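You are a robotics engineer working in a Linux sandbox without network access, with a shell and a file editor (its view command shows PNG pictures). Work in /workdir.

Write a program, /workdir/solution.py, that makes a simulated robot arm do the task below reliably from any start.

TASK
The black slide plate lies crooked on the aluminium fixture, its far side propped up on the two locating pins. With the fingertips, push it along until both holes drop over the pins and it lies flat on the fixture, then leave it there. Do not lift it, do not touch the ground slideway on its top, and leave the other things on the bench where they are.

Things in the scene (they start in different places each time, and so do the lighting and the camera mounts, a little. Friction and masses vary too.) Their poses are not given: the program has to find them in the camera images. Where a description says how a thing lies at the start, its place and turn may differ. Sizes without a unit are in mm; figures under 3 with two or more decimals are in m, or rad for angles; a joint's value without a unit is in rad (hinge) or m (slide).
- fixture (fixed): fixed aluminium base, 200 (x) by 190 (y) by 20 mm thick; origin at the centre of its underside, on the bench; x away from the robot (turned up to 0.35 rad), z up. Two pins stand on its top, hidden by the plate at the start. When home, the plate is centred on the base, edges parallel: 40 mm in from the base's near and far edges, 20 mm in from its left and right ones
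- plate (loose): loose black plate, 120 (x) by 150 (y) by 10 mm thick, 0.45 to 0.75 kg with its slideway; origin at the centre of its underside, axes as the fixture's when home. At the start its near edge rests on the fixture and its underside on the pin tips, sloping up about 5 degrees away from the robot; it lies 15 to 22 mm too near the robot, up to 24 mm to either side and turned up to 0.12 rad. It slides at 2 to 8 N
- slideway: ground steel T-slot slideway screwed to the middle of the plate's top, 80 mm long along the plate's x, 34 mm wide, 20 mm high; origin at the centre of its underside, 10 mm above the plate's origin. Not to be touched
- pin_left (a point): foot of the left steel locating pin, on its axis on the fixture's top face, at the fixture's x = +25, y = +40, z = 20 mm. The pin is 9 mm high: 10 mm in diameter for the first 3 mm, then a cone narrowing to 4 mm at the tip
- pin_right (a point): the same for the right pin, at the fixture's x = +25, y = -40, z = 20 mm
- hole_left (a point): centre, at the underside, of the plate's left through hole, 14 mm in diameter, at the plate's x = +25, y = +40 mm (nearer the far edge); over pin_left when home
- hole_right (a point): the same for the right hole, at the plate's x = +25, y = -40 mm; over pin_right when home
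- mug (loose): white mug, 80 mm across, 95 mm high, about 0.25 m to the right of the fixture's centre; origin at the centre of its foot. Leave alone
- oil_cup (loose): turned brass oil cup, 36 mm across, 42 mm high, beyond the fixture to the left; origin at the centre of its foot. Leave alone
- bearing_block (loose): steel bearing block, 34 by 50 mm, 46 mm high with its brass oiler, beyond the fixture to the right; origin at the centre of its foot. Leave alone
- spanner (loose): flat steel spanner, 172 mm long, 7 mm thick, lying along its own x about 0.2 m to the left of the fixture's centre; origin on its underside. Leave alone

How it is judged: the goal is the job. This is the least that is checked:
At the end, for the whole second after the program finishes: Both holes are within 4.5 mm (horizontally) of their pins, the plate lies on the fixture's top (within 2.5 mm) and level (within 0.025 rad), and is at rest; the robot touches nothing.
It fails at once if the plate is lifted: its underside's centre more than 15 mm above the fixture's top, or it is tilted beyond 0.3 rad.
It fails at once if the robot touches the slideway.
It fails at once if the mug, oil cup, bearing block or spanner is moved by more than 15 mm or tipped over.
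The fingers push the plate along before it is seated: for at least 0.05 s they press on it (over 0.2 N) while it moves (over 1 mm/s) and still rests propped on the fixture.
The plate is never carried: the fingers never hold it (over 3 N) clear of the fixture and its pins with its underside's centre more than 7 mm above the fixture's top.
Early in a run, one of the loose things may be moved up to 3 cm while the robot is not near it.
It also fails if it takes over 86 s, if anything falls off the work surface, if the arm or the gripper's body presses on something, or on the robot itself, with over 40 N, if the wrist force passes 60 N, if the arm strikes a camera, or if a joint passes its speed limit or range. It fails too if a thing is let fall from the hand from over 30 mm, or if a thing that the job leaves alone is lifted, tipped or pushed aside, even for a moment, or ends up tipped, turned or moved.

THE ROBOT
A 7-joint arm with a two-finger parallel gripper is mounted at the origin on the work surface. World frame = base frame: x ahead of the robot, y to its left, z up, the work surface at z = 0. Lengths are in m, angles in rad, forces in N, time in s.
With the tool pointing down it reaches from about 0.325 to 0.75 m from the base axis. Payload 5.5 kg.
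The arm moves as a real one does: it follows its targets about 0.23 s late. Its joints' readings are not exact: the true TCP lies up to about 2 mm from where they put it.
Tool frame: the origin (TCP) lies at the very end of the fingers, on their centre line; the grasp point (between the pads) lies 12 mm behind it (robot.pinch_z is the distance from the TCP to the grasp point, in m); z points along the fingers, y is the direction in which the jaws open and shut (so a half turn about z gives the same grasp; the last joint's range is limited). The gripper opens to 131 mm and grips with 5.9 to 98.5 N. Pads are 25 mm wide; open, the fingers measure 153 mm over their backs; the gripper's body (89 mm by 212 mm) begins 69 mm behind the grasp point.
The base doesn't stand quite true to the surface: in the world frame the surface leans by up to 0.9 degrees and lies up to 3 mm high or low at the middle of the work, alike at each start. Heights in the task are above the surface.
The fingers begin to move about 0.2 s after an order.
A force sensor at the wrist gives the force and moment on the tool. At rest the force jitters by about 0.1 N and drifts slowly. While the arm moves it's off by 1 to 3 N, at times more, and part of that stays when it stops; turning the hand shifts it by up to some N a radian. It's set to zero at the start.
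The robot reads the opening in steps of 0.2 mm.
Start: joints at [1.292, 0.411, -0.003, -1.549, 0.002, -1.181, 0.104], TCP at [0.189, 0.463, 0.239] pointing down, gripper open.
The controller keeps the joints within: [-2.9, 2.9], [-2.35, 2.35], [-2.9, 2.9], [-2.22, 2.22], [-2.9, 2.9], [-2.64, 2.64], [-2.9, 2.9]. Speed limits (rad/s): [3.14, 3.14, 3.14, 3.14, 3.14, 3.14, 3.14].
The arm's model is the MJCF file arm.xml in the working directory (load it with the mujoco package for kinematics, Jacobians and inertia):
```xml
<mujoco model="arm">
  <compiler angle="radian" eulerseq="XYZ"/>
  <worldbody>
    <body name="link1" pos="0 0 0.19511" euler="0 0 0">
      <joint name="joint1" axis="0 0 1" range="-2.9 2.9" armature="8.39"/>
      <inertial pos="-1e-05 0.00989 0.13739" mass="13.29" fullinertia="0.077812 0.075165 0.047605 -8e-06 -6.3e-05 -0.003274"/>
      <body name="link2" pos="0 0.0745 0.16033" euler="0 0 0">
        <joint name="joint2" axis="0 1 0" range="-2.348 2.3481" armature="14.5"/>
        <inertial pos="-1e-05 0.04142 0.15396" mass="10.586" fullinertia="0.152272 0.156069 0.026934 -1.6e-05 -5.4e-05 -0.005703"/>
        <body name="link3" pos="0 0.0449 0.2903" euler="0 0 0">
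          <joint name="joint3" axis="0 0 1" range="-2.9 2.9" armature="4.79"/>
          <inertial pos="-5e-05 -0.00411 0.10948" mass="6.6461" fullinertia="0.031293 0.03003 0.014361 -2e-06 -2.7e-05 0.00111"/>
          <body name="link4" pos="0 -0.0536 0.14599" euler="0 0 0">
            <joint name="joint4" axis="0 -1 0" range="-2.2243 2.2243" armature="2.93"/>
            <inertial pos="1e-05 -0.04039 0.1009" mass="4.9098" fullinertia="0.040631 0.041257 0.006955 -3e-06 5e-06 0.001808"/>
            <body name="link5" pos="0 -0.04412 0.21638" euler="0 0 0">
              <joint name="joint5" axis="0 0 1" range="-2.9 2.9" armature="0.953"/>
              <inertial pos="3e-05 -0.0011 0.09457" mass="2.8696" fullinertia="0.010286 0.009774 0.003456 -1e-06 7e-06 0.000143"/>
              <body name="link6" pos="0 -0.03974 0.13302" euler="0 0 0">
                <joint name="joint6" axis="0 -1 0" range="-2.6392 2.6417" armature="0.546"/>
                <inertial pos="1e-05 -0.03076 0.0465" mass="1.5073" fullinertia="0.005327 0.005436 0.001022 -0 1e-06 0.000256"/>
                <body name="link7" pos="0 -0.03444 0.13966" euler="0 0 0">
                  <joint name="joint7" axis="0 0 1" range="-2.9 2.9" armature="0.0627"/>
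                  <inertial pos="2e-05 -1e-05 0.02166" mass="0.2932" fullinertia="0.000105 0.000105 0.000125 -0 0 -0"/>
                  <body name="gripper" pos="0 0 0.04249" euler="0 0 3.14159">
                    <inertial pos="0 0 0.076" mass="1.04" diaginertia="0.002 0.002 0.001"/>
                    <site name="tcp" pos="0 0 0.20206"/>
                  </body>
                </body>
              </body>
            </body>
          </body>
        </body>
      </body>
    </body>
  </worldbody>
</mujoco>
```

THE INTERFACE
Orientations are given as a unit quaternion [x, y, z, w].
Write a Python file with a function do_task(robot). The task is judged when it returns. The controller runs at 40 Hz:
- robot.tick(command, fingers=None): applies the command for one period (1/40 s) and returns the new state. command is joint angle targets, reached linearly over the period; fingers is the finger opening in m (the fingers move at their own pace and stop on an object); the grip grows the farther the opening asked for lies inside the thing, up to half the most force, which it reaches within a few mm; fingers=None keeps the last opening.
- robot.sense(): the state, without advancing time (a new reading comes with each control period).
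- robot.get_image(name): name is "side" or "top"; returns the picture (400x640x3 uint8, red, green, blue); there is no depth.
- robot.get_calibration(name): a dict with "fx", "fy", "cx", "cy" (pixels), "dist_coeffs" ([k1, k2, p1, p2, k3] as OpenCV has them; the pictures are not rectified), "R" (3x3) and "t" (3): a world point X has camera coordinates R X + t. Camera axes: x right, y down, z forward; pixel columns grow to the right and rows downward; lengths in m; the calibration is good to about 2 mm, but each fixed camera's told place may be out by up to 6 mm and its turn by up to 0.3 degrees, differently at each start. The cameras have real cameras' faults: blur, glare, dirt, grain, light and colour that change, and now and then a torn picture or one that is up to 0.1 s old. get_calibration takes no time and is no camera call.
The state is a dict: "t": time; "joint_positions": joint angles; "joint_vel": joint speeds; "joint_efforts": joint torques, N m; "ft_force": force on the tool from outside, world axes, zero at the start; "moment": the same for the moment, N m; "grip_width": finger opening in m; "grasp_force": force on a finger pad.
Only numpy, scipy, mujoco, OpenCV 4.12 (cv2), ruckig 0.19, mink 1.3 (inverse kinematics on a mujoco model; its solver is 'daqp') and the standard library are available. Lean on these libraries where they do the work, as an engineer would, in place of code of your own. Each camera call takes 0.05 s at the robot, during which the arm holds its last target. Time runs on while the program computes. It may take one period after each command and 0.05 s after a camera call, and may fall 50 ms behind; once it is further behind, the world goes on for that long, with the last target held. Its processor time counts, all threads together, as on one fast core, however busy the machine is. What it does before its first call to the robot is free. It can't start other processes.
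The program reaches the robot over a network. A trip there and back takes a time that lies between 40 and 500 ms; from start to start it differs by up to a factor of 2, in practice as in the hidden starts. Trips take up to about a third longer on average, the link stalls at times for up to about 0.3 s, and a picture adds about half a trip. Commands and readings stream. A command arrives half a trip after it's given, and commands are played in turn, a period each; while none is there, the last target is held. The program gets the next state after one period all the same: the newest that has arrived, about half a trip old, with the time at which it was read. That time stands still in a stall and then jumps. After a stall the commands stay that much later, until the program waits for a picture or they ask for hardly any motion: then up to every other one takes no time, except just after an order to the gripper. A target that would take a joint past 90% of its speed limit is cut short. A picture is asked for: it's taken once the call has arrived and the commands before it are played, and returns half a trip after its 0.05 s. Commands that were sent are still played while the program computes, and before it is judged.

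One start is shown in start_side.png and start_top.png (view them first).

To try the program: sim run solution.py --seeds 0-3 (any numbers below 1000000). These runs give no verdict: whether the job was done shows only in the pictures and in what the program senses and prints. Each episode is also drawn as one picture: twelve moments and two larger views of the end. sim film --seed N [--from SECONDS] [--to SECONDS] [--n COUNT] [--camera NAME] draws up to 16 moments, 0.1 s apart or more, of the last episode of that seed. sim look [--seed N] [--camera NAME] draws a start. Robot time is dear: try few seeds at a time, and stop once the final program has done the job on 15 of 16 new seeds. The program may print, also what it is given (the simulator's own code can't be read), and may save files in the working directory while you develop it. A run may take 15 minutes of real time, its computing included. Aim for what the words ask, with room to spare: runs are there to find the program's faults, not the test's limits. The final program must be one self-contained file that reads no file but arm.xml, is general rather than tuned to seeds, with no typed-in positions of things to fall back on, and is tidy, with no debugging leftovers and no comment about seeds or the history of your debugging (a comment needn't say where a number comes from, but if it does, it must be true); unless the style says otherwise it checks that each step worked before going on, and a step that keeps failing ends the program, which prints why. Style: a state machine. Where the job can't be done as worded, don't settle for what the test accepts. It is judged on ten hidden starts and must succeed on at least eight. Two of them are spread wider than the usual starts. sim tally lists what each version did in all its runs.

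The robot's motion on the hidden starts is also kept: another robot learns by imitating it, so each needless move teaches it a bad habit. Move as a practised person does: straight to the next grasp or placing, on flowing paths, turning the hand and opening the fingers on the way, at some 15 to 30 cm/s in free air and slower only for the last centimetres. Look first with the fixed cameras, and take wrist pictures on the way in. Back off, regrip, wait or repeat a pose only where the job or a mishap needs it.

View /workdir/start_side.png

View /workdir/start_top.png

```bash
cd /workdir; ls -la; sim --help; sim run --help; sim look --help; sim film --help; nproc; python -V
```

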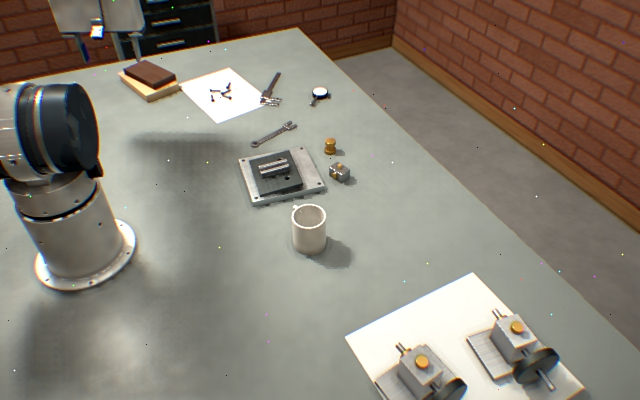

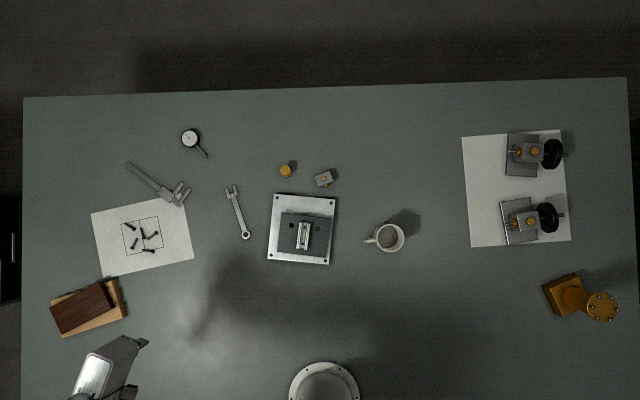

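```text
total 740
drwxr-xr-x  3 agent agent   4096 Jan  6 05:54 .
drwxr-xr-x 23 root  root    4096 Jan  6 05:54 ..
-rw-r--r--  1 agent agent   2440 Jan  1  1970 arm.xml
drwxr-xr-x  2 agent agent   4096 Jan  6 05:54 pics
-rw-r--r--  1 agent agent 305337 Jan  1  1970 start_side.png
-rw-r--r--  1 agent agent 432762 Jan  1  1970 start_top.png
usage: sim [-h] {run,look,film,tally} ...

positional arguments:
  {run,look,film,tally}

options:
  -h, --help            show this help message and exit
usage: sim run [-h] [--seeds SEEDS] [--film] program

positional arguments:
  program

options:
  -h, --help     show this help message and exit
  --seeds SEEDS
  --film
usage: sim look [-h] [--seed SEED] [--camera CAMERA]

options:
  -h, --help       show this help message and exit
  --seed SEED
  --camera CAMERA
usage: sim film [-h] [--seed SEED] [--from START] [--to STOP] [--n N]
                [--camera CAMERA]

options:
  -h, --help       show this help message and exit
  --seed SEED
  --from START
  --to STOP
  --n N
  --camera CAMERA
4
Python 3.13.15
```

```bash
cd /workdir; ls pics; mkdir -p dev; cat > dev/grab.py <<'E'
import numpy as np, pickle, time, os
def do_task(robot):
    s=robot.sense(); print(s)
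    d={'cal':{n:robot.get_calibration(n) for n in('top','side')},'top':[],'side':[]}
    for i in range(4):
        for n in('top','side'):
            d[n].append(robot.get_image(n)); 
    print(robot.sense()['t'], d['cal'], [a for a in dir(robot) if not a.startswith('_')])
    k=0
    while os.path.exists(f'dev/g{k}.pkl'): k+=1
    pickle.dump(d,open(f'dev/g{k}.pkl','wb'))
E
sim run dev/grab.py --seeds 0-1; ls dev pics
python -c "
import cv2,numpy as np
a=cv2.imread('start_top.png')[180:280,250:360];b=cv2.imread('start_side.png')[125:225,230:340]
cv2.imwrite('dev/z.png',cv2.resize(np.hstack([a,b]),None,fx=7,fy=7,interpolation=cv2.INTER_CUBIC))"
```

View /workdir/dev/z.png

```text
seed 0: ran (4.32 s)
  peaks (forces smoothed over 0.04 s; joint_speed as a share of its limit): {'wrist_N': 0.31, 'joint_speed': 0.0}
  printed:
    {'t': 0.0, 'joint_positions': array([ 1.29166533,  0.41807555, -0.00210829, -1.54927035,  0.00276253,
           -1.18114168,  0.10392365]), 'joint_vel': array([-1.93474836e-03, -2.02494261e-03, -2.13952861e-03,  3.26048935e-05,
            5.92864985e-04,  1.41683855e-03,  5.03390933e-04]), 'joint_efforts': array([-3.23160628e-01, -5.67059475e+01, -4.71740615e+00,  2.99484854e+01,
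           -1.89029181e+00, -1.04887585e-01,  2.64592156e-02]), 'ft_force': array([0., 0., 0.]), 'moment': array([-0.00153233, -0.00099117, -0.00230487]), 'grasp_force': 0.0, 'grip_width': 0.131095}
    2.8917 {'top': {'fx': 386.31666666666666, 'fy': 386.31666666666666, 'cx': 319.5, 'cy': 199.5, 'dist_coeffs': array([-0.,  0.,  0.,  0.,  0.]), 'R': array([[ 0.01112369, -0.99988347,  0.0104551 ],
           [-0.99815223, -0.01172784, -0.05962033],
           [ 0.059736  , -0.00977259, -0.99816637]]), 't': array([-0.03329771,  0.5951984 ,  1.17024235])}, 'side': {'fx': 479.2, 'fy': 479.2, 'cx': 321.4, 'cy': 170.7, 'dist_coeffs': array([ 0.16, -0.22,  0.  ,  0.  ,  0.  ]), 'R': array([[ 0.89319647, -0.44961224, -0.00699311],
           [-0.29881985, -0.58186867, -0.75639642],
           [ 0.33601602,  0.67770029, -0.6540761 ]]), 't': array([-0.54251838,  0.19754909,  1.18388529])}} ['MotionError', 'get_calibration', 'get_image', 'pinch_z', 'sense', 'tick']
seed 1: ran (4.6 s)
  peaks (forces smoothed over 0.04 s; joint_speed as a share of its limit): {'wrist_N': 0.31, 'joint_speed': 0.0}
  printed:
    {'t': 0.0, 'joint_positions': array([ 1.29168191,  0.41809075, -0.00213141, -1.54928685,  0.00276722,
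           -1.18109783,  0.10389088]), 'joint_vel': array([-1.67488044e-03, -1.36497115e-03,  1.25095307e-03,  1.56997074e-03,
            8.15937355e-04,  6.79211888e-05,  1.01251955e-03]), 'joint_efforts': array([-3.19349935e-01, -5.66775923e+01, -4.70377479e+00,  2.99822391e+01,
           -1.86503338e+00, -9.39972121e-02,  2.60152499e-02]), 'ft_force': array([0., 0., 0.]), 'moment': array([ 0.00227447, -0.00520389,  0.00153962]), 'grasp_force': 0.0, 'grip_width': 0.131095}
    3.1833 {'top': {'fx': 386.31666666666666, 'fy': 386.31666666666666, 'cx': 319.5, 'cy': 199.5, 'dist_coeffs': array([-0.,  0.,  0.,  0.,  0.]), 'R': array([[ 0.01433942, -0.99923439,  0.0364007 ],
           [-0.99795904, -0.01656769, -0.06167056],
           [ 0.06222642, -0.03544208, -0.99743257]]), 't': array([-0.04508462,  0.59605252,  1.15013395])}, 'side': {'fx': 479.2, 'fy': 479.2, 'cx': 321.4, 'cy': 170.7, 'dist_coeffs': array([ 0.16, -0.22,  0.  ,  0.  ,  0.  ]), 'R': array([[ 0.90866313, -0.41752743, -0.00147424],
           [-0.27228681, -0.58989246, -0.76018864],
           [ 0.31652996,  0.69115681, -0.64970074]]), 't': array([-0.53603877,  0.18948216,  1.18912406])}} ['MotionError', 'get_calibration', 'get_image', 'pinch_z', 'sense', 'tick']
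2 run
dev:
g0.pkl
g1.pkl
grab.py

pics:
```

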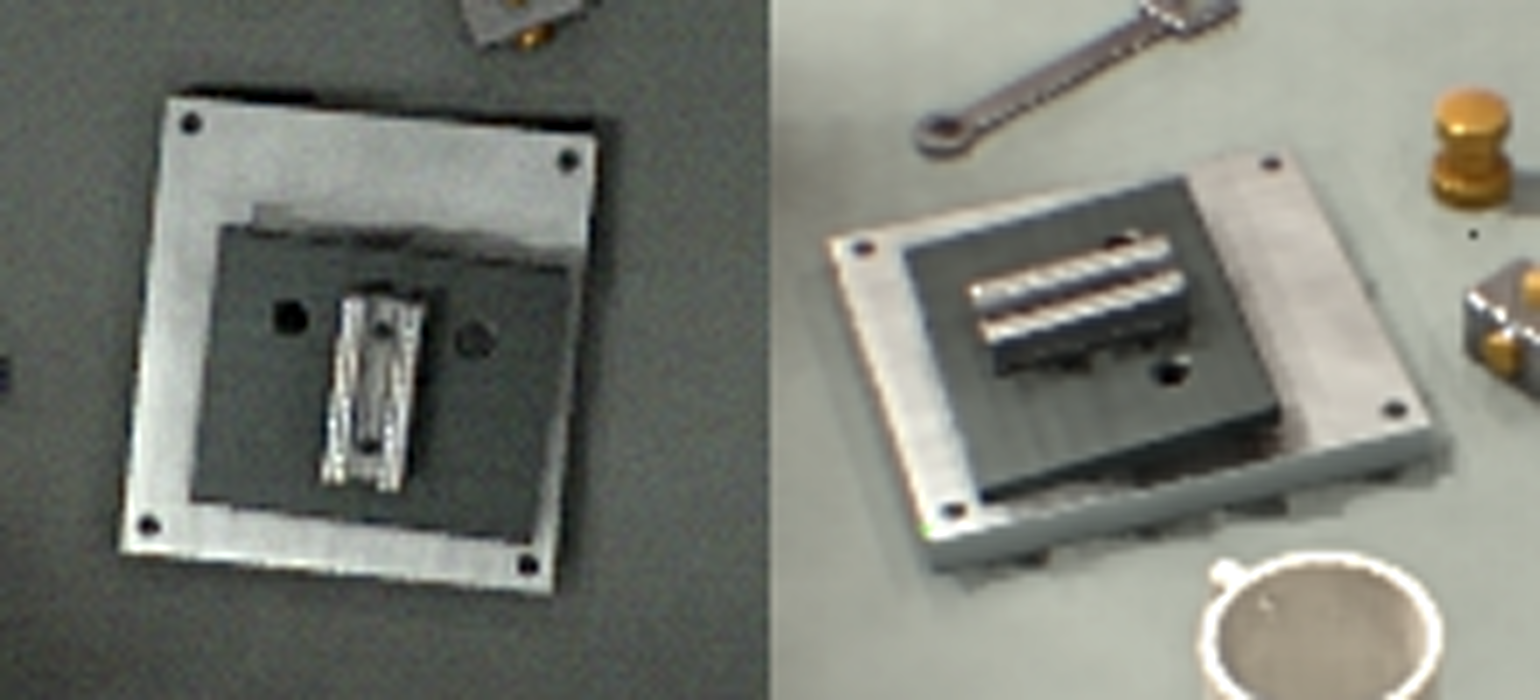

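```bash
cd /workdir; for s in 2 3 4 5 6 7; do sim look --seed $s; done; ls pics; sim tally; python -c "
import cv2,glob
for f in sorted(glob.glob('pics/*')): print(f,cv2.imread(f).shape)"
```

```text
picture: /workdir/pics/look_1.png
picture: /workdir/pics/look_2.png
picture: /workdir/pics/look_3.png
picture: /workdir/pics/look_4.png
picture: /workdir/pics/look_5.png
picture: /workdir/pics/look_6.png
look_1.png
look_2.png
look_3.png
look_4.png
look_5.png
look_6.png
version 1, dev/grab.py: 2 runs, on seeds 0-1; peak wrist force 0 N, highest fall 0 mm, largest shift of a thing to be left alone 0 mm
The program as it stands hasn't run.
pics/look_1.png (400, 640, 3)
pics/look_2.png (400, 640, 3)
pics/look_3.png (400, 640, 3)
pics/look_4.png (400, 640, 3)
pics/look_5.png (400, 640, 3)
pics/look_6.png (400, 640, 3)
```

```bash
cd /workdir; for s in 2 3 4 5 6 7; do sim look --seed $s --camera top; done; python -c "
import cv2,numpy as np
I=[cv2.imread(f'pics/look_{i}.png') for i in range(1,13)]
a=[cv2.resize(i[100:280,200:400],None,fx=2.5,fy=2.5,interpolation=cv2.INTER_CUBIC) for i in I[:6]]
b=[cv2.resize(i[140:320,210:410],None,fx=2.5,fy=2.5,interpolation=cv2.INTER_CUBIC) for i in I[6:]]
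cv2.imwrite('dev/z.png',np.vstack([np.hstack(a[:3]),np.hstack(a[3:])]))
cv2.imwrite('dev/z2.png',np.vstack([np.hstack(b[:3]),np.hstack(b[3:])]))"
```

View /workdir/dev/z.png

View /workdir/dev/z2.png

```text
picture: /workdir/pics/look_7.png
picture: /workdir/pics/look_8.png
picture: /workdir/pics/look_9.png
picture: /workdir/pics/look_10.png
picture: /workdir/pics/look_11.png
picture: /workdir/pics/look_12.png
```

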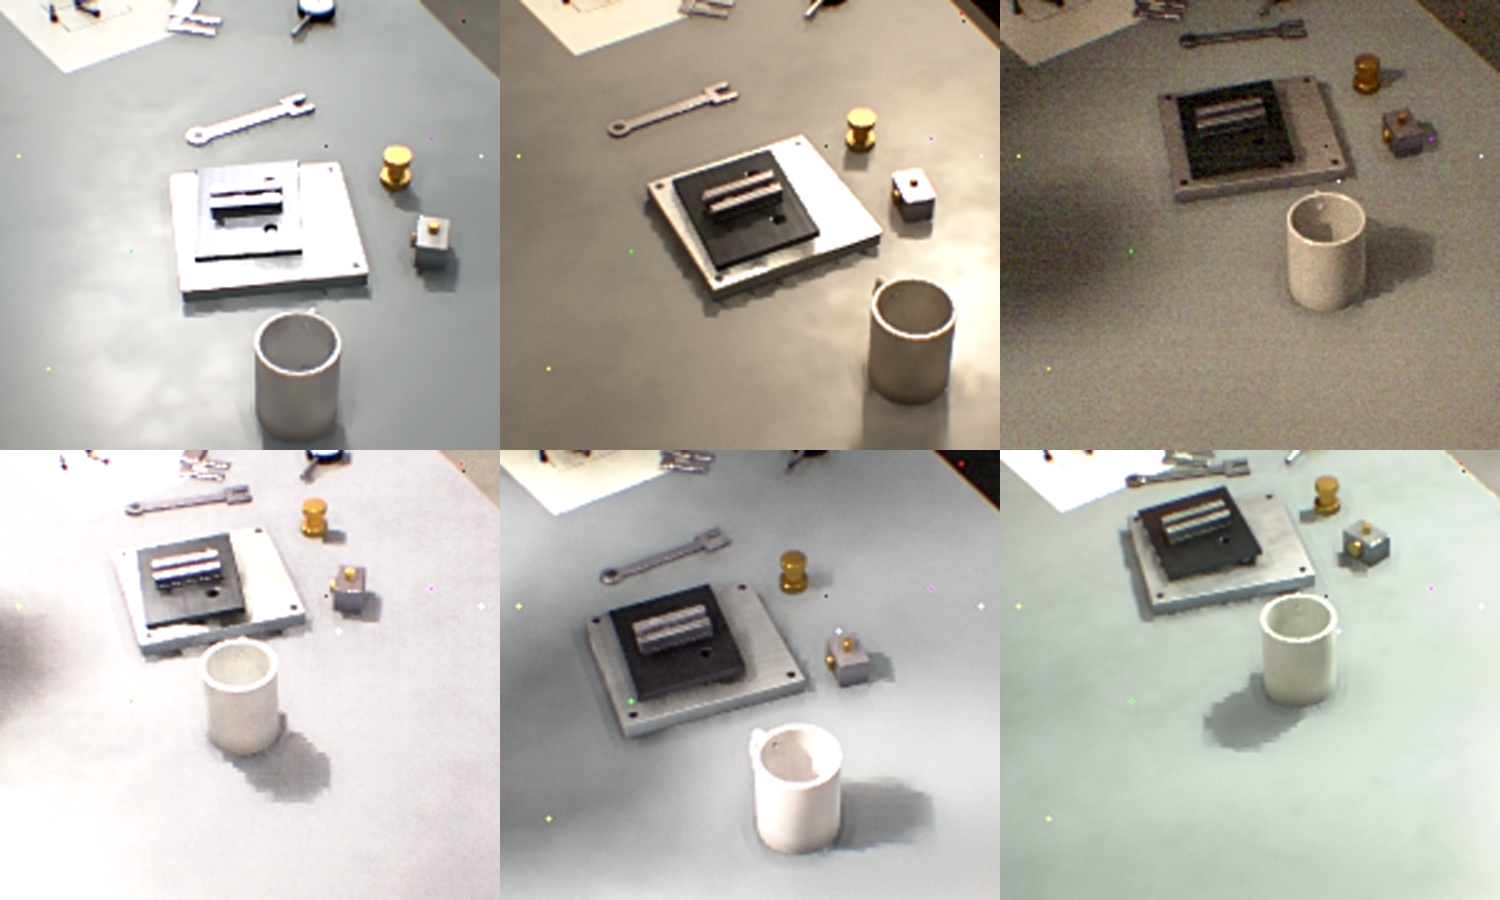

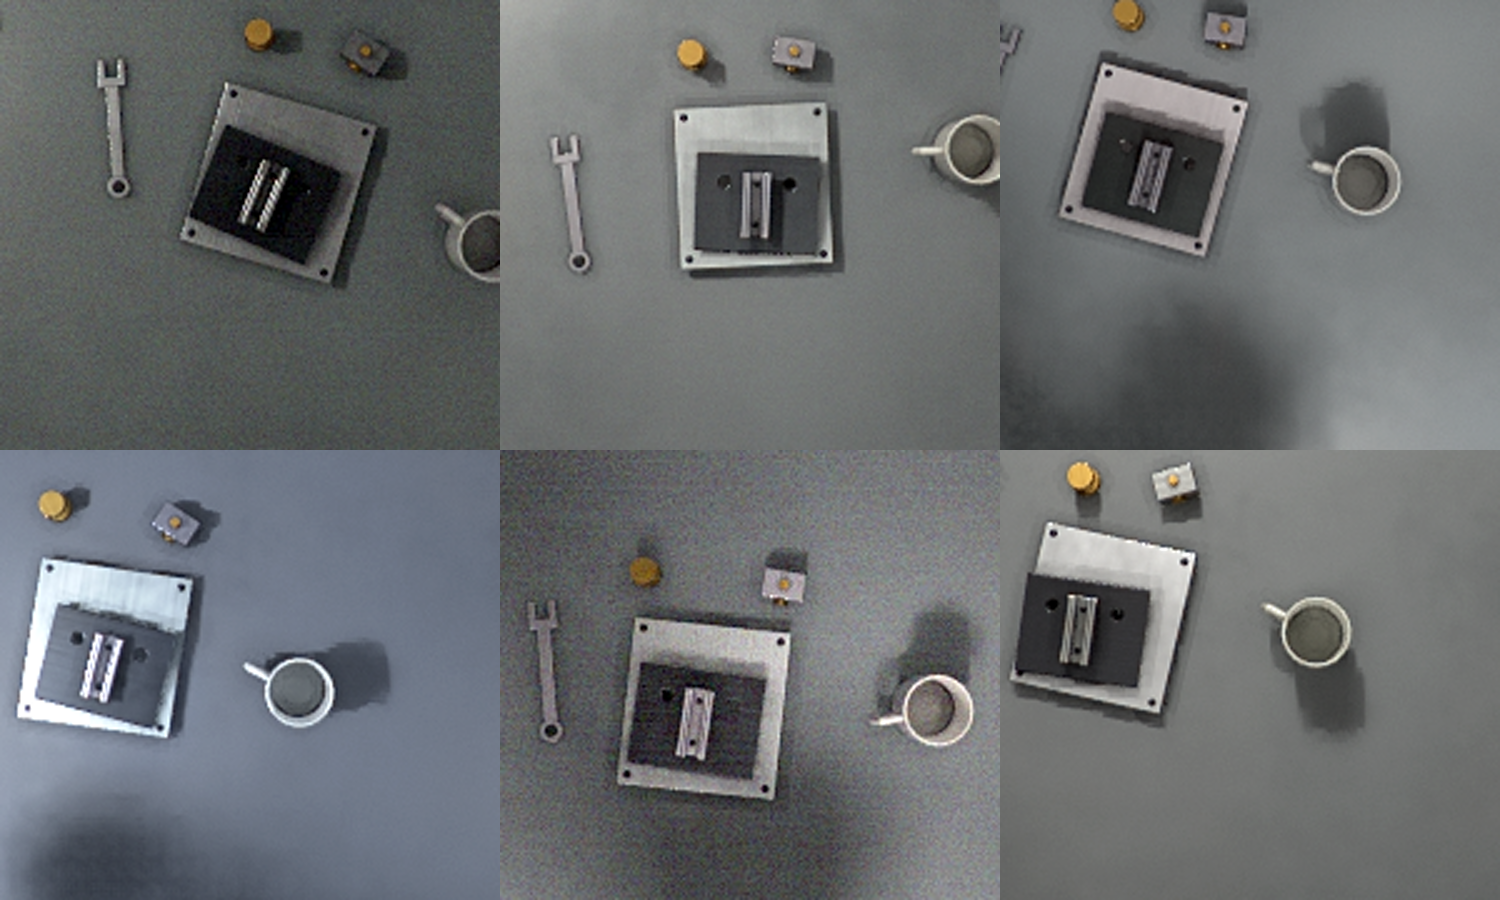

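```bash
cd /workdir; cat > dev/rect.py <<'E'
import cv2,numpy as np,pickle
def proj(c,X):
    P=X@c['R'].T+c['t'];u=P[...,:2]/P[...,2:];r=(u**2).sum(-1,keepdims=True);k=c['dist_coeffs']
    return u*(1+k[0]*r+k[1]*r*r)*[c['fx'],c['fy']]+[c['cx'],c['cy']]
rows=[]
for k in (0,1):
    d=pickle.load(open(f'dev/g{k}.pkl','rb'));row=[]
    for n in('top','side'):
        x,y=np.meshgrid(np.arange(.68,.38,-.0005),np.arange(.22,-.14,-.0005),indexing='ij')
        uv=proj(d['cal'][n],np.stack([x,y,0*x+.02],-1)).astype('f4')
        row.append(cv2.remap(np.mean(d[n],0).astype('u1')[...,::-1].copy(),uv,None,cv2.INTER_CUBIC))
        print(k,n,[np.abs(d[n][0].astype(float)-i).mean().round(1) for i in d[n]], -d['cal'][n]['R'].T@d['cal'][n]['t'])
    rows.append(np.hstack(row))
cv2.imwrite('dev/z.png',np.vstack(rows))
E
python dev/rect.py
```

View /workdir/dev/z.png

```text
0 top [np.float64(0.0), np.float64(1.1), np.float64(4.2), np.float64(1.1)] [ 0.52456341 -0.01487715  1.20393062]
0 side [np.float64(0.0), np.float64(0.2), np.float64(0.2), np.float64(0.2)] [ 0.14580267 -0.93129468  0.91998261]
1 top [np.float64(0.0), np.float64(3.1), np.float64(1.3), np.float64(7.4)] [0.52391377 0.00558825 1.18558106]
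1 side [np.float64(0.0), np.float64(3.3), np.float64(2.9), np.float64(3.8)] [ 0.16227876 -0.93390798  0.91582672]
```

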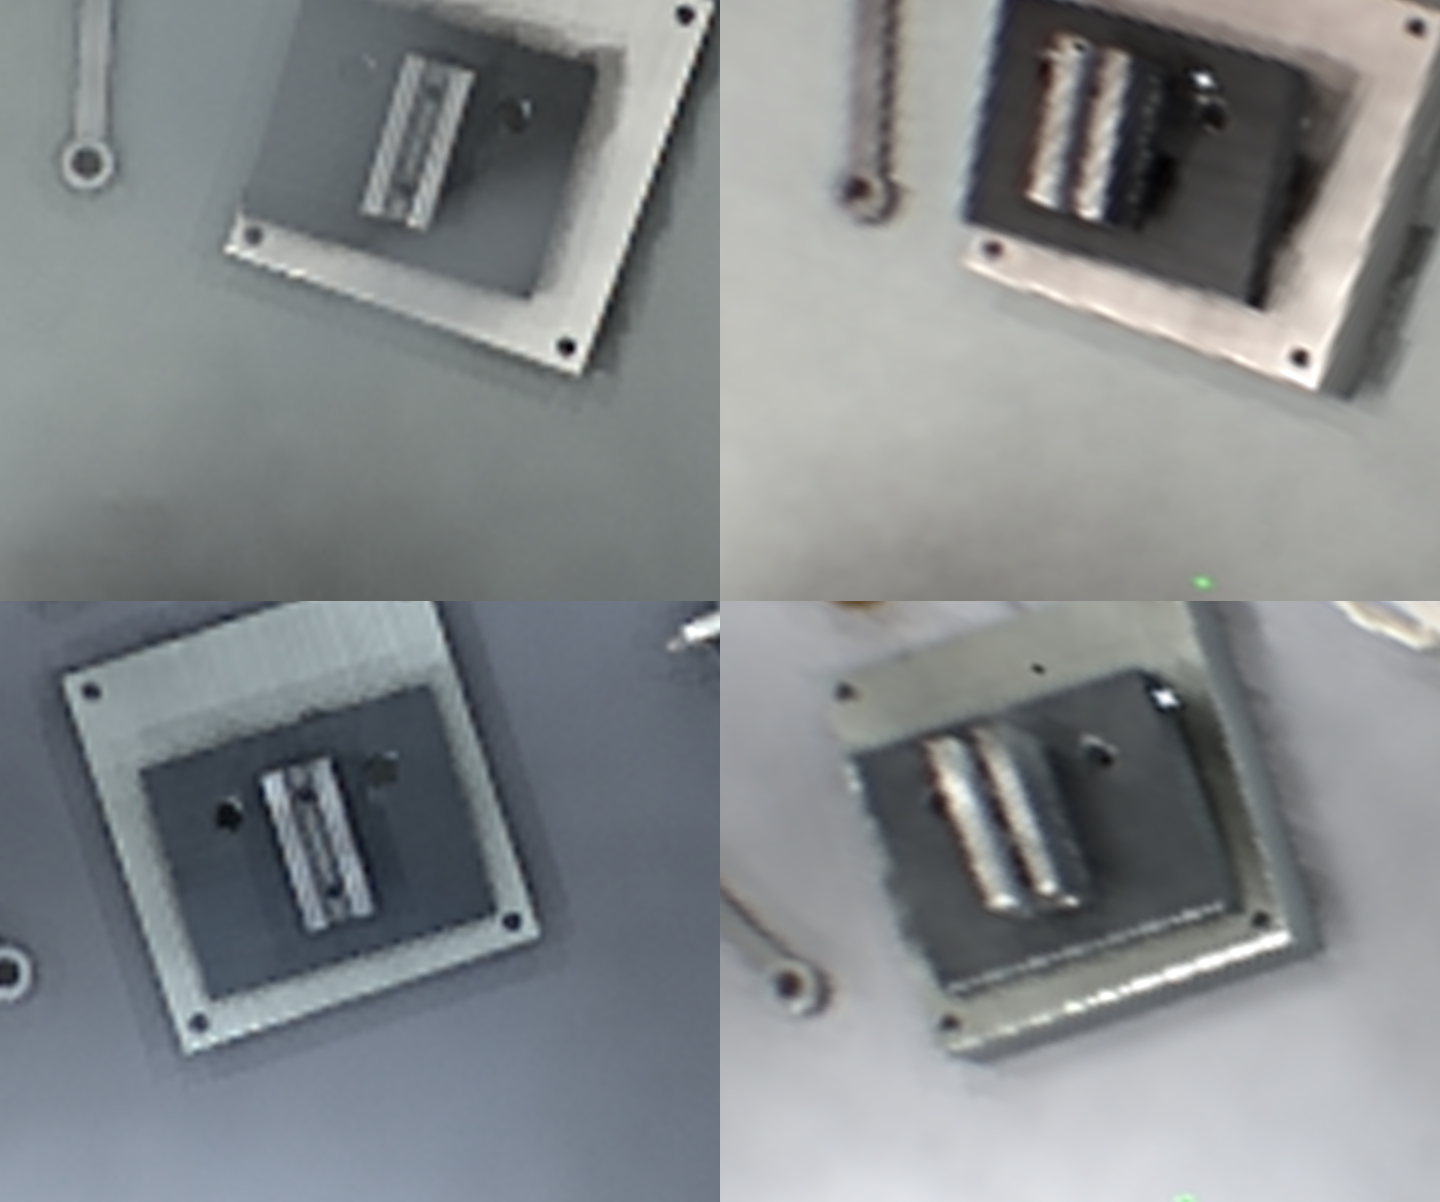

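```bash
cd /workdir; cat > dev/vis.py <<'E'
import cv2
import numpy as np
from scipy.spatial.transform import Rotation

cv2.setNumThreads(1)
MM = 1e-3

# Sizes of the parts. "Fixture frame": origin at the centre of the fixture's top face.
FIXTURE_HALF = np.array([100, 95]) * MM
FIXTURE_TOP = 20 * MM
PLATE_HALF = np.array([60, 75]) * MM
PLATE_THICK = 10 * MM
SLIDEWAY_HALF = np.array([40, 17]) * MM
SLIDEWAY_TOP = 30 * MM
PINS = np.array([[25, 40], [25, -40]]) * MM
PIN_HEIGHT = 9 * MM
HOLE_RADIUS = 7 * MM
SCREWS = np.array([[88, 83], [88, -83], [-88, -83], [-88, 83]]) * MM
SCREW_RADIUS = 5 * MM
CORNERS = np.array([[1, 1], [-1, 1], [-1, -1], [1, -1]])


def rot2(angle):
    c, s = np.cos(angle), np.sin(angle)
    return np.array([[c, -s], [s, c]])


def rot_z(angle):
    c, s = np.cos(angle), np.sin(angle)
    return np.array([[c, -s, 0], [s, c, 0], [0, 0, 1]])


def box(half, low, high):
    return np.array([[*(c * half), z] for z in (low, high) for c in CORNERS])


def place_fixture(pose, points):
    """Fixture frame to world, for pose = (x, y, yaw)."""
    return points @ rot_z(pose[2]).T + [pose[0], pose[1], FIXTURE_TOP]


def place_plate(pose, points):
    """Plate frame to fixture frame, for pose = (x, y, yaw, slope), the near edge resting."""
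    c, s = np.cos(pose[3]), np.sin(pose[3])
    turn = rot_z(pose[2]) @ [[c, 0, -s], [0, 1, 0], [s, 0, c]]
    return points @ turn.T + [pose[0], pose[1], PLATE_HALF[0] * s]


def propped_slope(x):
    return np.arctan2(PIN_HEIGHT, PINS[0, 0] + PLATE_HALF[0] - x)


class Outline:
    """A part's edges as short pieces of five points each, with their outward normals."""

    def __init__(self):
        self.points = np.empty((0, 5, 3))
        self.normals = np.empty((0, 5, 3))
        self.sign = np.empty(0)          # +1 where the outside is the brighter side
        self.group = np.empty(0, int)    # pieces of a group swell alike with blur

    def _add(self, xy, normals, z, sign):
        xy, normals = xy.reshape(-1, 5, 2), normals.reshape(-1, 5, 2)
        self.points = np.vstack([self.points, np.insert(xy, 2, z, axis=2)])
        self.normals = np.vstack([self.normals, np.insert(normals, 2, 0, axis=2)])
        self.sign = np.append(self.sign, np.full(len(xy), sign))
        self.group = np.append(self.group, np.full(len(xy), self.group.max(initial=-1) + 1))
        return self

    def rectangle(self, half, z, sign):
        xy, normals = [], []
        for n in np.array([[1., 0], [0, 1], [-1, 0], [0, -1]]):
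            along = np.array([-n[1], n[0]])
            reach = abs(along @ half) - 3 * MM
            s = np.linspace(-reach, reach, 5 * round(reach / (8 * MM)))
            xy.append(n * half + np.outer(s, along))
            normals.append(np.tile(n, (len(s), 1)))
        return self._add(np.vstack(xy), np.vstack(normals), z, sign)

    def dark_discs(self, centres, radius, z):
        a = np.linspace(0, 2 * np.pi, 20, endpoint=False)
        n = np.c_[np.cos(a), np.sin(a)]
        return self._add(centres[:, None] + radius * n, np.tile(n, (len(centres), 1)), z, 1)


FIXTURE_OUTLINE = Outline().rectangle(FIXTURE_HALF, 0, -1).dark_discs(SCREWS, SCREW_RADIUS, 0)
PLATE_OUTLINE = (Outline().rectangle(PLATE_HALF, PLATE_THICK, 1)
                 .rectangle(SLIDEWAY_HALF, SLIDEWAY_TOP, -1)
                 .dark_discs(PINS, HOLE_RADIUS, PLATE_THICK))


def sample(image, uv, mode=cv2.INTER_LINEAR):
    flat = np.ascontiguousarray(uv.reshape(uv.shape[0], -1, 2), np.float32)
    return cv2.remap(image, flat, None, mode).reshape(uv.shape[:-1] + image.shape[2:])


class View:
    """One picture with its calibration, its gradients, and a mask of what the arm hides."""

    def __init__(self, calibration, picture):
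        self.cal = calibration
        self.eye = -np.asarray(calibration["R"]).T @ calibration["t"]
        self.grey = cv2.cvtColor(picture, cv2.COLOR_RGB2GRAY).astype(np.float32)
        smooth = cv2.GaussianBlur(self.grey, (0, 0), 0.6)
        gx, gy = (cv2.Scharr(smooth, cv2.CV_32F, *d, scale=1 / 32) for d in ((1, 0), (0, 1)))
        self.gradient = cv2.merge([gx, gy])
        level = cv2.GaussianBlur(cv2.magnitude(gx, gy), (0, 0), 1.5) + 3
        self.edges = cv2.merge([gx / level, gy / level])
        self.hidden = np.zeros(self.grey.shape, np.uint8)

    def project(self, points):
        cal = self.cal
        p = points @ cal["R"].T + cal["t"]
        u = p[..., :2] / p[..., 2:]
        r2 = u[..., :1] ** 2 + u[..., 1:] ** 2
        k1, k2, _, _, k3 = cal["dist_coeffs"]
        return u * (1 + r2 * (k1 + r2 * (k2 + r2 * k3))) * [cal["fx"], cal["fy"]] + [cal["cx"], cal["cy"]]

    def cover(self, mask, points):
        """Marks the convex body with these world corners in the mask."""
        hull = cv2.convexHull(np.round(self.project(points)).astype(np.int32))
        cv2.fillConvexPoly(mask, hull, 1)
        return mask

    def trace(self, outline, place):
        """The outline's pixels and its unit normals in the picture, dark side to bright."""
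        uv = self.project(place(outline.points))
        along = self.project(place(outline.points + MM * np.cross([0, 0, 1], outline.normals))) - uv
        normals = np.stack([-along[..., 1], along[..., 0]], -1)
        return uv, normals * (outline.sign[:, None, None] / np.linalg.norm(normals, axis=-1, keepdims=True))


def search(sights, outline, pose, reach, turn, step):
    """The (x, y, yaw) near the pose at which the outline lies best on the pictures' edges.

    A sight is (view, place, mask); place(pose, points) takes the outline to the world."""
    ticks = np.arange(-reach, reach + step / 2, step)
    shifts = np.stack(np.meshgrid(ticks, ticks), -1).reshape(-1, 2)
    turns = np.linspace(-turn, turn, 2 * round(turn * 0.06 / step) + 1)
    scores = np.zeros((len(turns), len(shifts)))
    unit = np.eye(len(pose))
    for view, place, mask in sights:
        edges = view.edges * (mask == 0)[..., None]
        origin = np.zeros(3)
        slide = np.array([view.project(place(pose + MM * e, origin)) - view.project(place(pose, origin))
                          for e in unit[:2]]) / MM
        moves = (shifts @ slide).astype(np.float32)[:, None, None]
        for i, angle in enumerate(turns):
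            uv, normals = view.trace(outline, lambda p: place(pose + angle * unit[2], p))
            found = sample(edges, uv[:, 1::2].astype(np.float32) + moves)
            scores[i] += found.reshape(len(shifts), -1) @ normals[:, 1::2].ravel().astype(np.float32)
    i, j = np.unravel_index(scores.argmax(), scores.shape)
    return pose + shifts[j] @ unit[:2] + turns[i] * unit[2], scores[i, j] / (2 * len(outline.sign))


def refine(sights, outline, pose, spread):
    """Robust least-squares fit of the outline to the edges, with a prior of the given spread.

    Returns the pose, its standard deviations, and the share of the visible edges that fit."""
    start, size = pose.copy(), len(pose)
    groups = outline.group.max() + 1
    swell = np.zeros(groups * len(sights))
    prior = 1 / np.append(spread, np.full(len(swell), 0.25)) ** 2
    offsets = np.arange(-2, 2.01, 0.25)
    for tolerance in (1.0, 0.6, 0.4, 0.3):
        rows, gaps, weights = [], [], []
        for k, (view, place, mask) in enumerate(sights):
            uv, normals = view.trace(outline, lambda p: place(pose, p))
            probes = uv[:, None] + offsets[:, None, None] * normals[:, None]
            profile = (sample(view.gradient, probes, cv2.INTER_CUBIC) * normals[:, None]).sum(-1).mean(-1)
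            peak = profile[:, 1:-1].argmax(1) + 1
            a, b, c = (profile[np.arange(len(peak)), peak + d] for d in (-1, 0, 1))
            gap = offsets[peak] + 0.125 * (c - a) / np.maximum(2 * b - a - c, 1e-3)
            weight = np.where((b >= a) & (b >= c) & (b > 0), b ** 2 / (b ** 2 + 36), 0)
            row = np.zeros((len(peak), len(prior)))
            for i, e in enumerate(1e-4 * np.eye(size)):
                row[:, i] = ((view.project(place(pose + e, outline.points)) - uv) * normals).sum(-1).mean(-1) / 1e-4
            row[np.arange(len(peak)), size + k * groups + outline.group] = 1
            seen = ~sample(mask, uv, cv2.INTER_NEAREST).any(1)
            rows.append(row[seen]), gaps.append(gap[seen]), weights.append(weight[seen])
        row, gap, weight = np.vstack(rows), np.concatenate(gaps), np.concatenate(weights)
        change = np.append(np.zeros(size), swell)
        for _ in range(4):
            w = weight / (1 + ((gap - row @ change) / tolerance) ** 2) ** 2 / 0.4 ** 2
            information = row.T @ (w[:, None] * row) + np.diag(prior)
            pull = prior * np.append(start - pose, 0 * swell)
            change = np.linalg.solve(information, row.T @ (w * gap) + pull)
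        pose, swell = pose + change[:size], change[size:]
    fitting = (weight > 0.2) & (abs(gap - row @ change) < 0.5)
    return pose, np.sqrt(np.diag(np.linalg.inv(information)))[:size], fitting.sum() / max(len(gap), 1)


def fixture_candidates(view, count=3):
    """Rough poses of bright square frames with a dark inside, from a plan view of the bench."""
    cell = 5 * MM
    xs, ys = np.arange(0.2, 0.95, cell), np.arange(-0.45, 0.45, cell)
    grid = np.stack(np.meshgrid(xs, ys, [FIXTURE_TOP], indexing="ij"), -1)[:, :, 0]
    plan = np.log(sample(cv2.GaussianBlur(view.grey, (0, 0), 0.8), view.project(grid)) + 15)
    plan -= cv2.GaussianBlur(plan, (0, 0), 8)
    plan /= np.sqrt(cv2.GaussianBlur(plan ** 2, (0, 0), 12)) + 0.05
    half = 28
    patch = np.stack(np.mgrid[-half:half + 1, -half:half + 1], -1) * cell
    yaws = np.arange(-0.7, 0.71, 0.07)
    scores = []
    for yaw in yaws:
        local = patch @ rot2(yaw)
        template = (abs(local) < FIXTURE_HALF).all(-1).astype(np.float32)
        template[(abs(local + [18 * MM, 0]) < PLATE_HALF).all(-1)] = -0.3
        template = cv2.GaussianBlur(template, (0, 0), 0.8) - cv2.GaussianBlur(template, (0, 0), 5)
        scores.append(cv2.matchTemplate(plan, template, cv2.TM_CCORR))
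    best, turn = np.max(scores, 0), np.argmax(scores, 0)
    poses = []
    for _ in range(count):
        i, j = np.unravel_index(best.argmax(), best.shape)
        poses.append(np.array([xs[i + half], ys[j + half], yaws[turn[i, j]]]))
        cv2.circle(best, (int(j), int(i)), 4, -1e9, -1)
    return poses
E
cat > dev/t1.py <<'E'
import sys,pickle,time;sys.path.insert(0,'dev')
from vis import *
np.set_printoptions(precision=2,suppress=True,linewidth=160)
D=[]
for k in (0,1):
    d=pickle.load(open(f'dev/g{k}.pkl','rb'))
    D+=[(d['cal'],d['top'][i],d['side'][i]) for i in (0,2)]
rd=lambda f:cv2.imread(f)[...,::-1].copy()
D+=[(d['cal'],rd(f'pics/look_{i+6}.png'),None) for i in range(1,7)]
tiles=[]
def draw(v,items):
    uv=np.vstack([v.trace(o,p)[0].reshape(-1,2) for o,p in items]);c=(uv.mean(0)-55).astype(int)
    im=cv2.cvtColor(cv2.resize(v.grey[c[1]:c[1]+110,c[0]:c[0]+110].astype('u1'),None,fx=4,fy=4,interpolation=cv2.INTER_CUBIC),cv2.COLOR_GRAY2BGR)
    for p in ((uv-c+.5)*4-.5)[::2]: cv2.circle(im,tuple(np.round(p).astype(int)),0,(0,0,255),-1)
    tiles.append(im)
for cal,top,side in D:
    t=time.process_time()
    v=View(cal['top'],top);S=[(v,place_fixture,v.hidden)]
    C=[search(S,FIXTURE_OUTLINE,p,10*MM,.1,2*MM) for p in fixture_candidates(v)]
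    f=max(C,key=lambda c:c[1])[0]
    f,sd,q=refine(S,FIXTURE_OUTLINE,f,[.01,.01,.1])
    t1=time.process_time()
    P=[(v,lambda p,x:place_fixture(f,place_plate(p,x)),v.hidden)]
    p,sc=search(P,PLATE_OUTLINE,np.array([-.018,0,0,.087]),40*MM,.3,2*MM)
    p,sd2,q2=refine(P,PLATE_OUTLINE,p,[.01,.01,.1,.002])
    print('top',np.array([c[1] for c in C]),f*1e3,sd*1e3,round(q,2),'|',p*1e3,sd2*1e3,round(sc,2),round(q2,2),round(t1-t,3),round(time.process_time()-t1,3))
    draw(v,[(FIXTURE_OUTLINE,lambda x:place_fixture(f,x)),(PLATE_OUTLINE,lambda x:P[0][1](p,x))])
    if side is not None:
        w=View(cal['side'],side);S=[(w,place_fixture,w.hidden)]
        g,sc=search(S,FIXTURE_OUTLINE,f,24*MM,0,2*MM)
        g,sd,q=refine(S,FIXTURE_OUTLINE,g,[.01,.01,.1])
        P=[(w,lambda p,x:place_fixture(g,place_plate(p,x)),w.hidden)]
        p2,sd2,q2=refine(P,PLATE_OUTLINE,p,[.01,.01,.1,.002])
        print('   side',round(sc,2),(g-f)*1e3,round(q,2),p2*1e3,round(q2,2))
        draw(w,[(FIXTURE_OUTLINE,lambda x:place_fixture(g,x)),(PLATE_OUTLINE,lambda x:P[0][1](p,x))])
T=[tiles[i] for i in (0,1,4,5,8,9,10,11,12,13,6,7)]
cv2.imwrite('dev/z.png',np.vstack([np.hstack(T[i:i+4]) for i in (0,4,8)]))
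E
OMP_NUM_THREADS=1 python dev/t1.py
```

View /workdir/dev/z.png

```text
top [1.14 0.46 0.46] [ 617.33  -14.48 -340.42] [0.25 0.3  2.91] 0.88 | [-16.33  20.41  48.37  86.96] [0.46 0.34 8.97 2.  ] 0.95 0.67 0.117 0.186
   side 1.05 [-7.99 -8.38  4.75] 0.72 [-15.49  19.77  57.41  86.99] 0.72
top [1.15 0.46 0.47] [ 617.33  -14.48 -340.48] [0.25 0.3  2.92] 0.88 | [-16.26  20.43  48.7   86.97] [0.45 0.35 9.05 2.  ] 0.96 0.69 0.093 0.182
   side 1.05 [-7.98 -8.39  4.69] 0.72 [-15.48  19.77  57.36  86.99] 0.72
top [1.32 0.35 0.44] [577.18  69.47 316.64] [0.25 0.24 2.79] 1.0 | [-19.59  -3.17 -22.62  87.02] [0.3  0.29 5.93 2.  ] 1.21 0.93 0.087 0.178
   side 0.18 [ -1.04 -16.43  -1.99] 0.45 [-19.74  -3.17 -17.52  87.11] 0.52
top [1.32 0.35 0.38] [577.18  69.46 316.58] [0.25 0.24 2.81] 1.0 | [-19.58  -3.22 -22.6   87.02] [0.3  0.29 5.87 2.  ] 1.21 0.93 0.076 0.109
   side 0.19 [ -1.04 -16.43  -1.63] 0.45 [-19.74  -3.2  -18.44  87.11] 0.52
top [1.17 0.31 0.29] [ 557.64  -40.79 -275.67] [0.31 0.29 3.23] 0.92 | [ -18.58   11.76 -106.69   87.01] [0.28 0.5  6.54 2.  ] 1.1 0.7 0.064 0.126
top [0.66 0.22 0.2 ] [553.36 -10.92  60.59] [0.29 0.3  3.55] 0.84 | [-22.43  -1.11 -81.9   87.01] [0.31 0.35 7.05 2.  ] 1.25 0.72 0.062 0.151
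top [0.37 0.32 0.14] [ 583.13  109.69 -251.2 ] [0.28 0.35 3.78] 0.7 | [-17.83  -4.5   -2.53  86.96] [0.32 0.31 6.82 2.  ] 1.12 0.81 0.103 0.181
top [0.4  0.12 0.2 ] [ 531.28  163.63 -127.65] [0.76 0.62 4.36] 0.42 | [ -14.73   -0.55 -118.54   86.99] [0.55 0.36 7.71 2.  ] 1.11 0.48 0.078 0.197
top [1.31 0.47 0.29] [465.35  46.95 -89.83] [0.24 0.26 2.82] 1.0 | [-13.99   7.1  -36.67  86.93] [0.35 0.27 6.4  2.  ] 1.23 0.81 0.092 0.186
top [0.36 0.7  0.44] [ 573.35  172.15 -206.85] [0.34 0.41 3.69] 0.59 | [-21.19  15.39  82.05  86.97] [0.33 0.37 6.31 2.  ] 1.2 0.67 0.087 0.177
```

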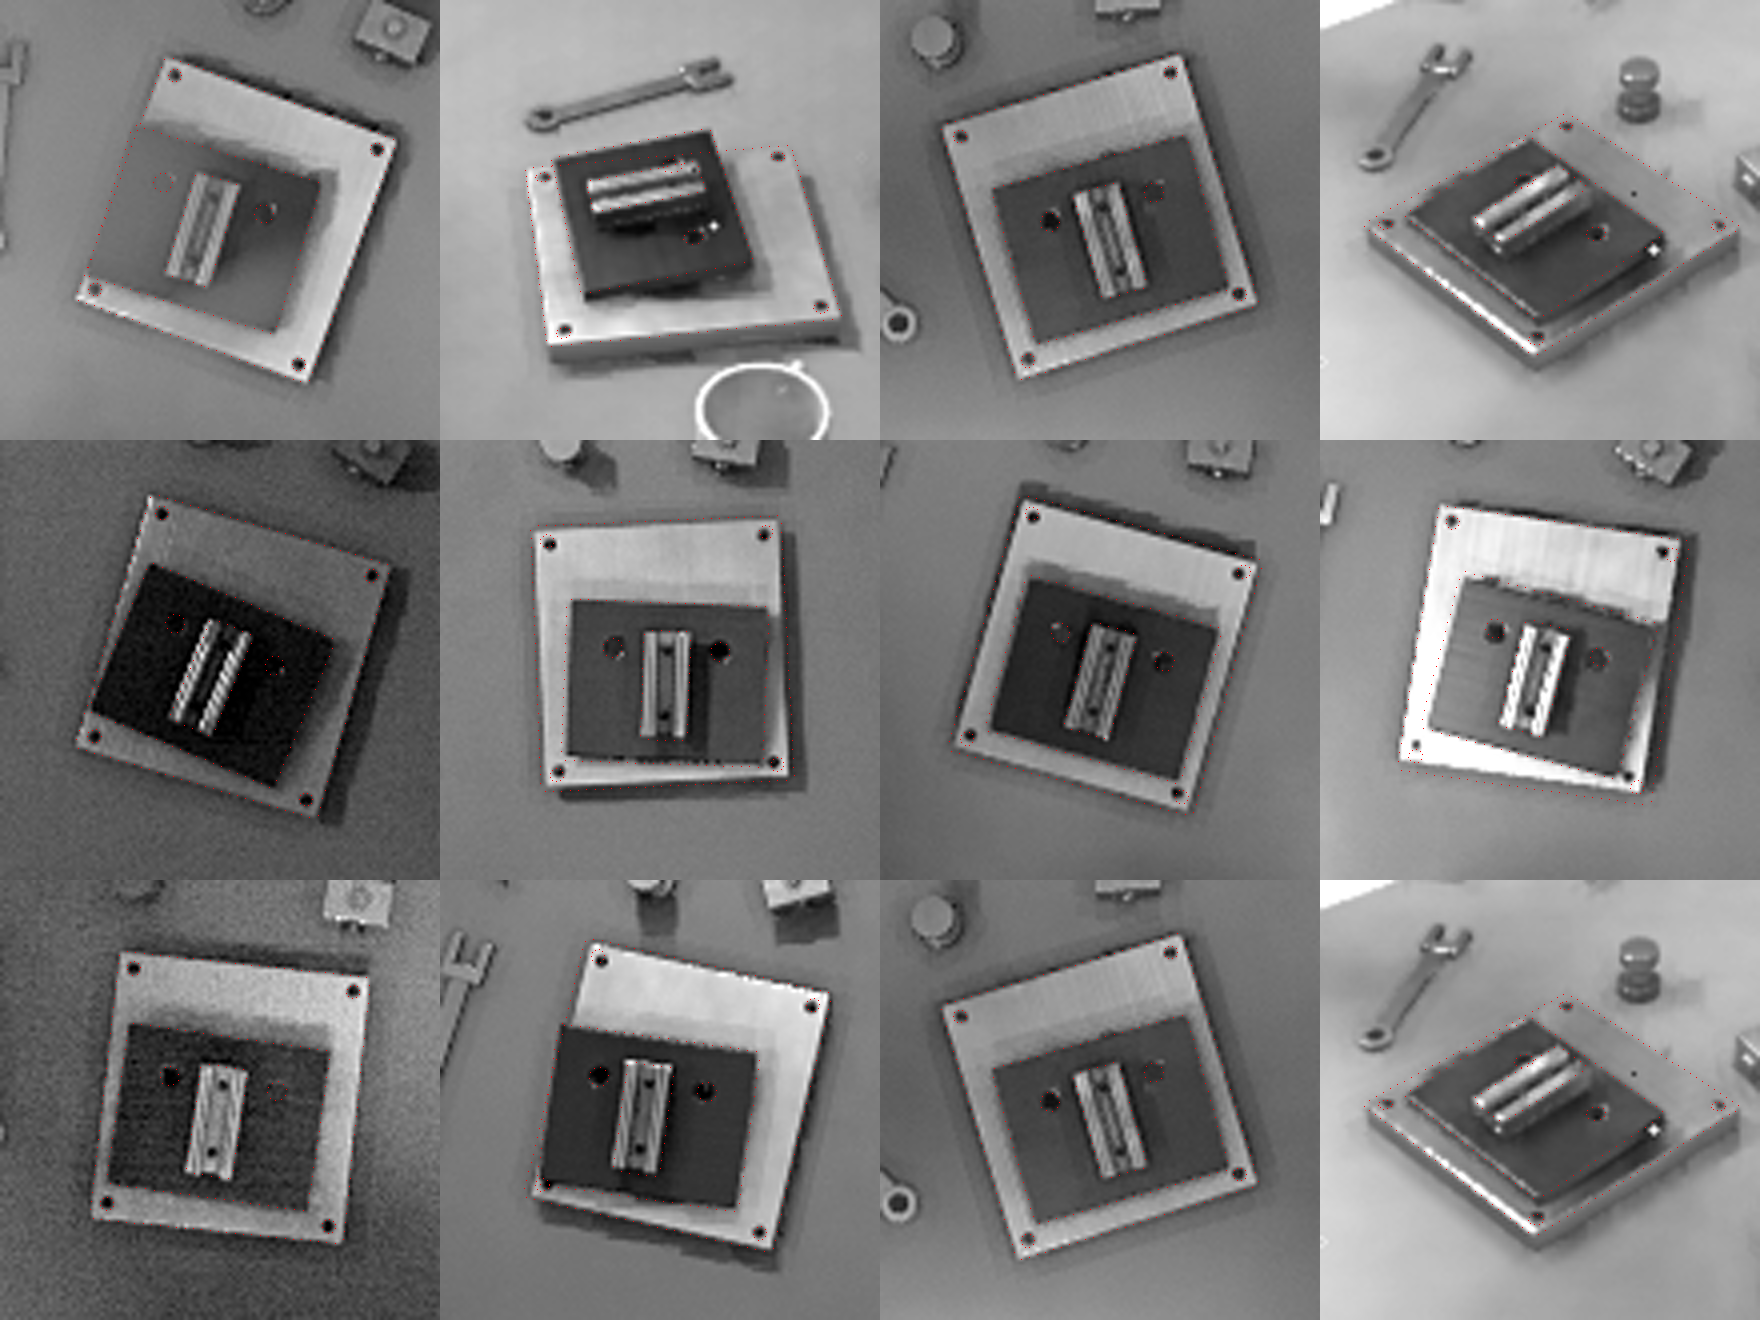

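```bash
cd /workdir; cat > dev/arm.py <<'E'

import mink, mujoco, ruckig
from scipy.interpolate import BSpline
DT = 1 / 40

class Arm:
    def __init__(self, robot):
        self.robot = robot
        self.model = mujoco.MjModel.from_xml_path("arm.xml")
        self.data = mujoco.MjData(self.model)
        self.ik = mink.Configuration(self.model)
        self.tool_task = mink.FrameTask("tcp", "site", position_cost=1.0, orientation_cost=0.5)
        self.posture_task = mink.PostureTask(self.model, cost=[0, 0, 3e-3, 0, 0, 0, 0])
        self.limits = [mink.ConfigurationLimit(self.model)]
        self.state = robot.sense()
        self.ik.update(self.state["joint_positions"])
        self.posture_task.set_target(self.state["joint_positions"])
        self.target = self.measured()
        self.log=[]

    def measured(self):
        self.data.qpos[:] = self.state["joint_positions"]
        mujoco.mj_kinematics(self.model, self.data)
        site = self.data.site("tcp")
        return np.append(site.xpos, np.arctan2(site.xmat[3], site.xmat[0]))

    def step(self, target, opening=None):
        turn = mink.SO3.from_matrix(rot_z(target[3]) @ np.diag([1., -1, -1]))
        self.tool_task.set_target(mink.SE3.from_rotation_and_translation(turn, target[:3]))
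        for _ in range(2):
            v = mink.solve_ik(self.ik, [self.tool_task, self.posture_task], DT, "daqp", damping=1e-9, limits=self.limits)
            self.ik.integrate_inplace(v, DT)
        self.target = np.array(target)
        self.state = self.robot.tick(self.ik.q, opening)
        self.log.append((self.target, self.measured(), self.state))

    def line(self, goal, speed=.25, opening=None):
        a=self.target.copy(); d=np.array(goal)-a
        T=max(.4,1.6*max(np.linalg.norm(d[:3]),abs(d[3])*.15)/speed)
        for u in np.linspace(0,1,int(T/DT)+1)[1:]:
            self.step(a+d*(10*u**3-15*u**4+6*u**5),opening)
    def hold(self,T):
        for _ in range(int(T/DT)): self.step(self.target)
E
cat > dev/probe_body.py <<'E'
import pickle,os
def do_task(robot):
    np.set_printoptions(precision=4,suppress=True,linewidth=160)
    arm=Arm(robot); cal={n:robot.get_calibration(n) for n in('top','side')}
    pics=[];marks=[]
    def snap():
        pics.append((arm.state,robot.get_image('top'),robot.get_image('side')))
    def see():
        snap()
        v=View(cal['top'],pics[-1][1]);S=[(v,place_fixture,v.hidden)]
        f=max([search(S,FIXTURE_OUTLINE,p,10*MM,.1,2*MM) for p in fixture_candidates(v)],key=lambda c:c[1])[0]
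        f,sd,q=refine(S,FIXTURE_OUTLINE,f,[.01,.01,.1])
        P=[(v,lambda p,x:place_fixture(f,place_plate(p,x)),v.hidden)]
        p,sc=search(P,PLATE_OUTLINE,np.array([-.018,0,0,.087]),40*MM,.3,2*MM)
        p,sd2,q2=refine(P,PLATE_OUTLINE,p,[.01,.01,.1,.002])
        print(arm.state['t'],f,q,p,q2)
        return f,p
    def touch(z0):
        arm.hold(.5); F0=arm.state['ft_force'].copy(); i=len(arm.log)
        while arm.target[2]>z0-.010 and arm.state['ft_force'][2]-F0[2]<4:
            arm.step(arm.target-[0,0,.004*DT,0])
        print('touch',arm.measured(),arm.state['ft_force']-F0)
        arm.hold(.6); print('  held',arm.target,arm.measured(),arm.state['ft_force']-F0); marks.append(('touch',i,len(arm.log)))
    try:
        print(arm.target)
        y0=np.pi*np.round(arm.target[3]/np.pi)
        see()
        for x,y in((.45,.38),):
            arm.line([x,y,.12,arm.target[3]],opening=.1)
        arm.hold(1.5); see(); arm.hold(2)
        f,p=see()
        W=lambda x,y,z,a=0:np.append(place_fixture(f,np.array([x,y,z])),y0+f[2]+a)
        arm.line(W(.08,0,.09)); arm.line(W(.08,0,.008),.1); touch(.02); snap()
        arm.line(W(.08,0,.09),.1)
        s=1 if p[1]>0 else -1
        a=np.pi/2
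        edge=s*(s*p[1]+.075+abs(p[2])*.05+.0125)
        arm.line(W(p[0],edge+s*.018,.09,a),opening=.09); arm.line(W(p[0],edge+s*.018,.04,a)); snap()
        zt=arm.log[marks[0][2]-1][1][2]-.02+.004
        arm.line(W(p[0],edge+s*.018,zt,a),.08); i=len(arm.log)
        y=edge+s*.018
        while s*y>.0875+.004 and np.linalg.norm(arm.state['ft_force'])<20:
            y-=s*.015*DT; arm.step(W(p[0],y,zt,a))
        arm.hold(.8); marks.append(('side',i,len(arm.log))); snap()
        arm.line(W(p[0],y+s*.01,.05,a),.1)
        x=p[0]-.06-.0125-.018
        arm.line(W(x,0,.05)); snap(); arm.line(W(x,0,zt),.08); i=len(arm.log)
        while x<-.0725+.004 and np.linalg.norm(arm.state['ft_force'])<12:
            x+=.012*DT; arm.step(W(x,0,zt))
        arm.hold(.8); marks.append(('fwd',i,len(arm.log))); snap()
        arm.line(W(x-.01,0,.05),.1); arm.line(W(-.17,0,.05),.2); snap()
        arm.line(W(-.17,0,-.012),.1); touch(0); arm.line(W(-.17,0,.1),.2)
        arm.line(W(-.1,.25,.12)); see()
    finally:
        k=0
        while os.path.exists(f'dev/p{k}.pkl'): k+=1
        pickle.dump(dict(cal=cal,pics=pics,log=arm.log,marks=marks,f=f,p=p),open(f'dev/p{k}.pkl','wb'))
E
cat dev/vis.py dev/arm.py dev/probe_body.py > dev/probe.py
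python - <<'E'
import mujoco,numpy as np
m=mujoco.MjModel.from_xml_path('/workdir/arm.xml');d=mujoco.MjData(m);d.qpos[:]=[1.292, 0.411, -0.003, -1.549, 0.002, -1.181, 0.104];mujoco.mj_kinematics(m,d);print(d.site('tcp').xmat.reshape(3,3),d.xpos)
E
```

```text
[[ 3.76766495e-01  9.26308154e-01 -4.60431475e-04]
 [ 9.26308120e-01 -3.76766107e-01  7.52561350e-04]
 [ 5.23628740e-04 -7.10041316e-04 -9.99999611e-01]] [[ 0.          0.          0.        ]
 [ 0.          0.          0.19511   ]
 [-0.07162336  0.0205023   0.35544   ]
 [-0.08287143  0.1443628   0.62156433]
 [-0.0153304   0.18554519  0.75546078]
 [ 0.08277013  0.3655745   0.67340828]
 [ 0.1551896   0.47271331  0.62290794]
 [ 0.18820201  0.46322444  0.48322554]
 [ 0.18818244  0.46325642  0.44073556]]
```

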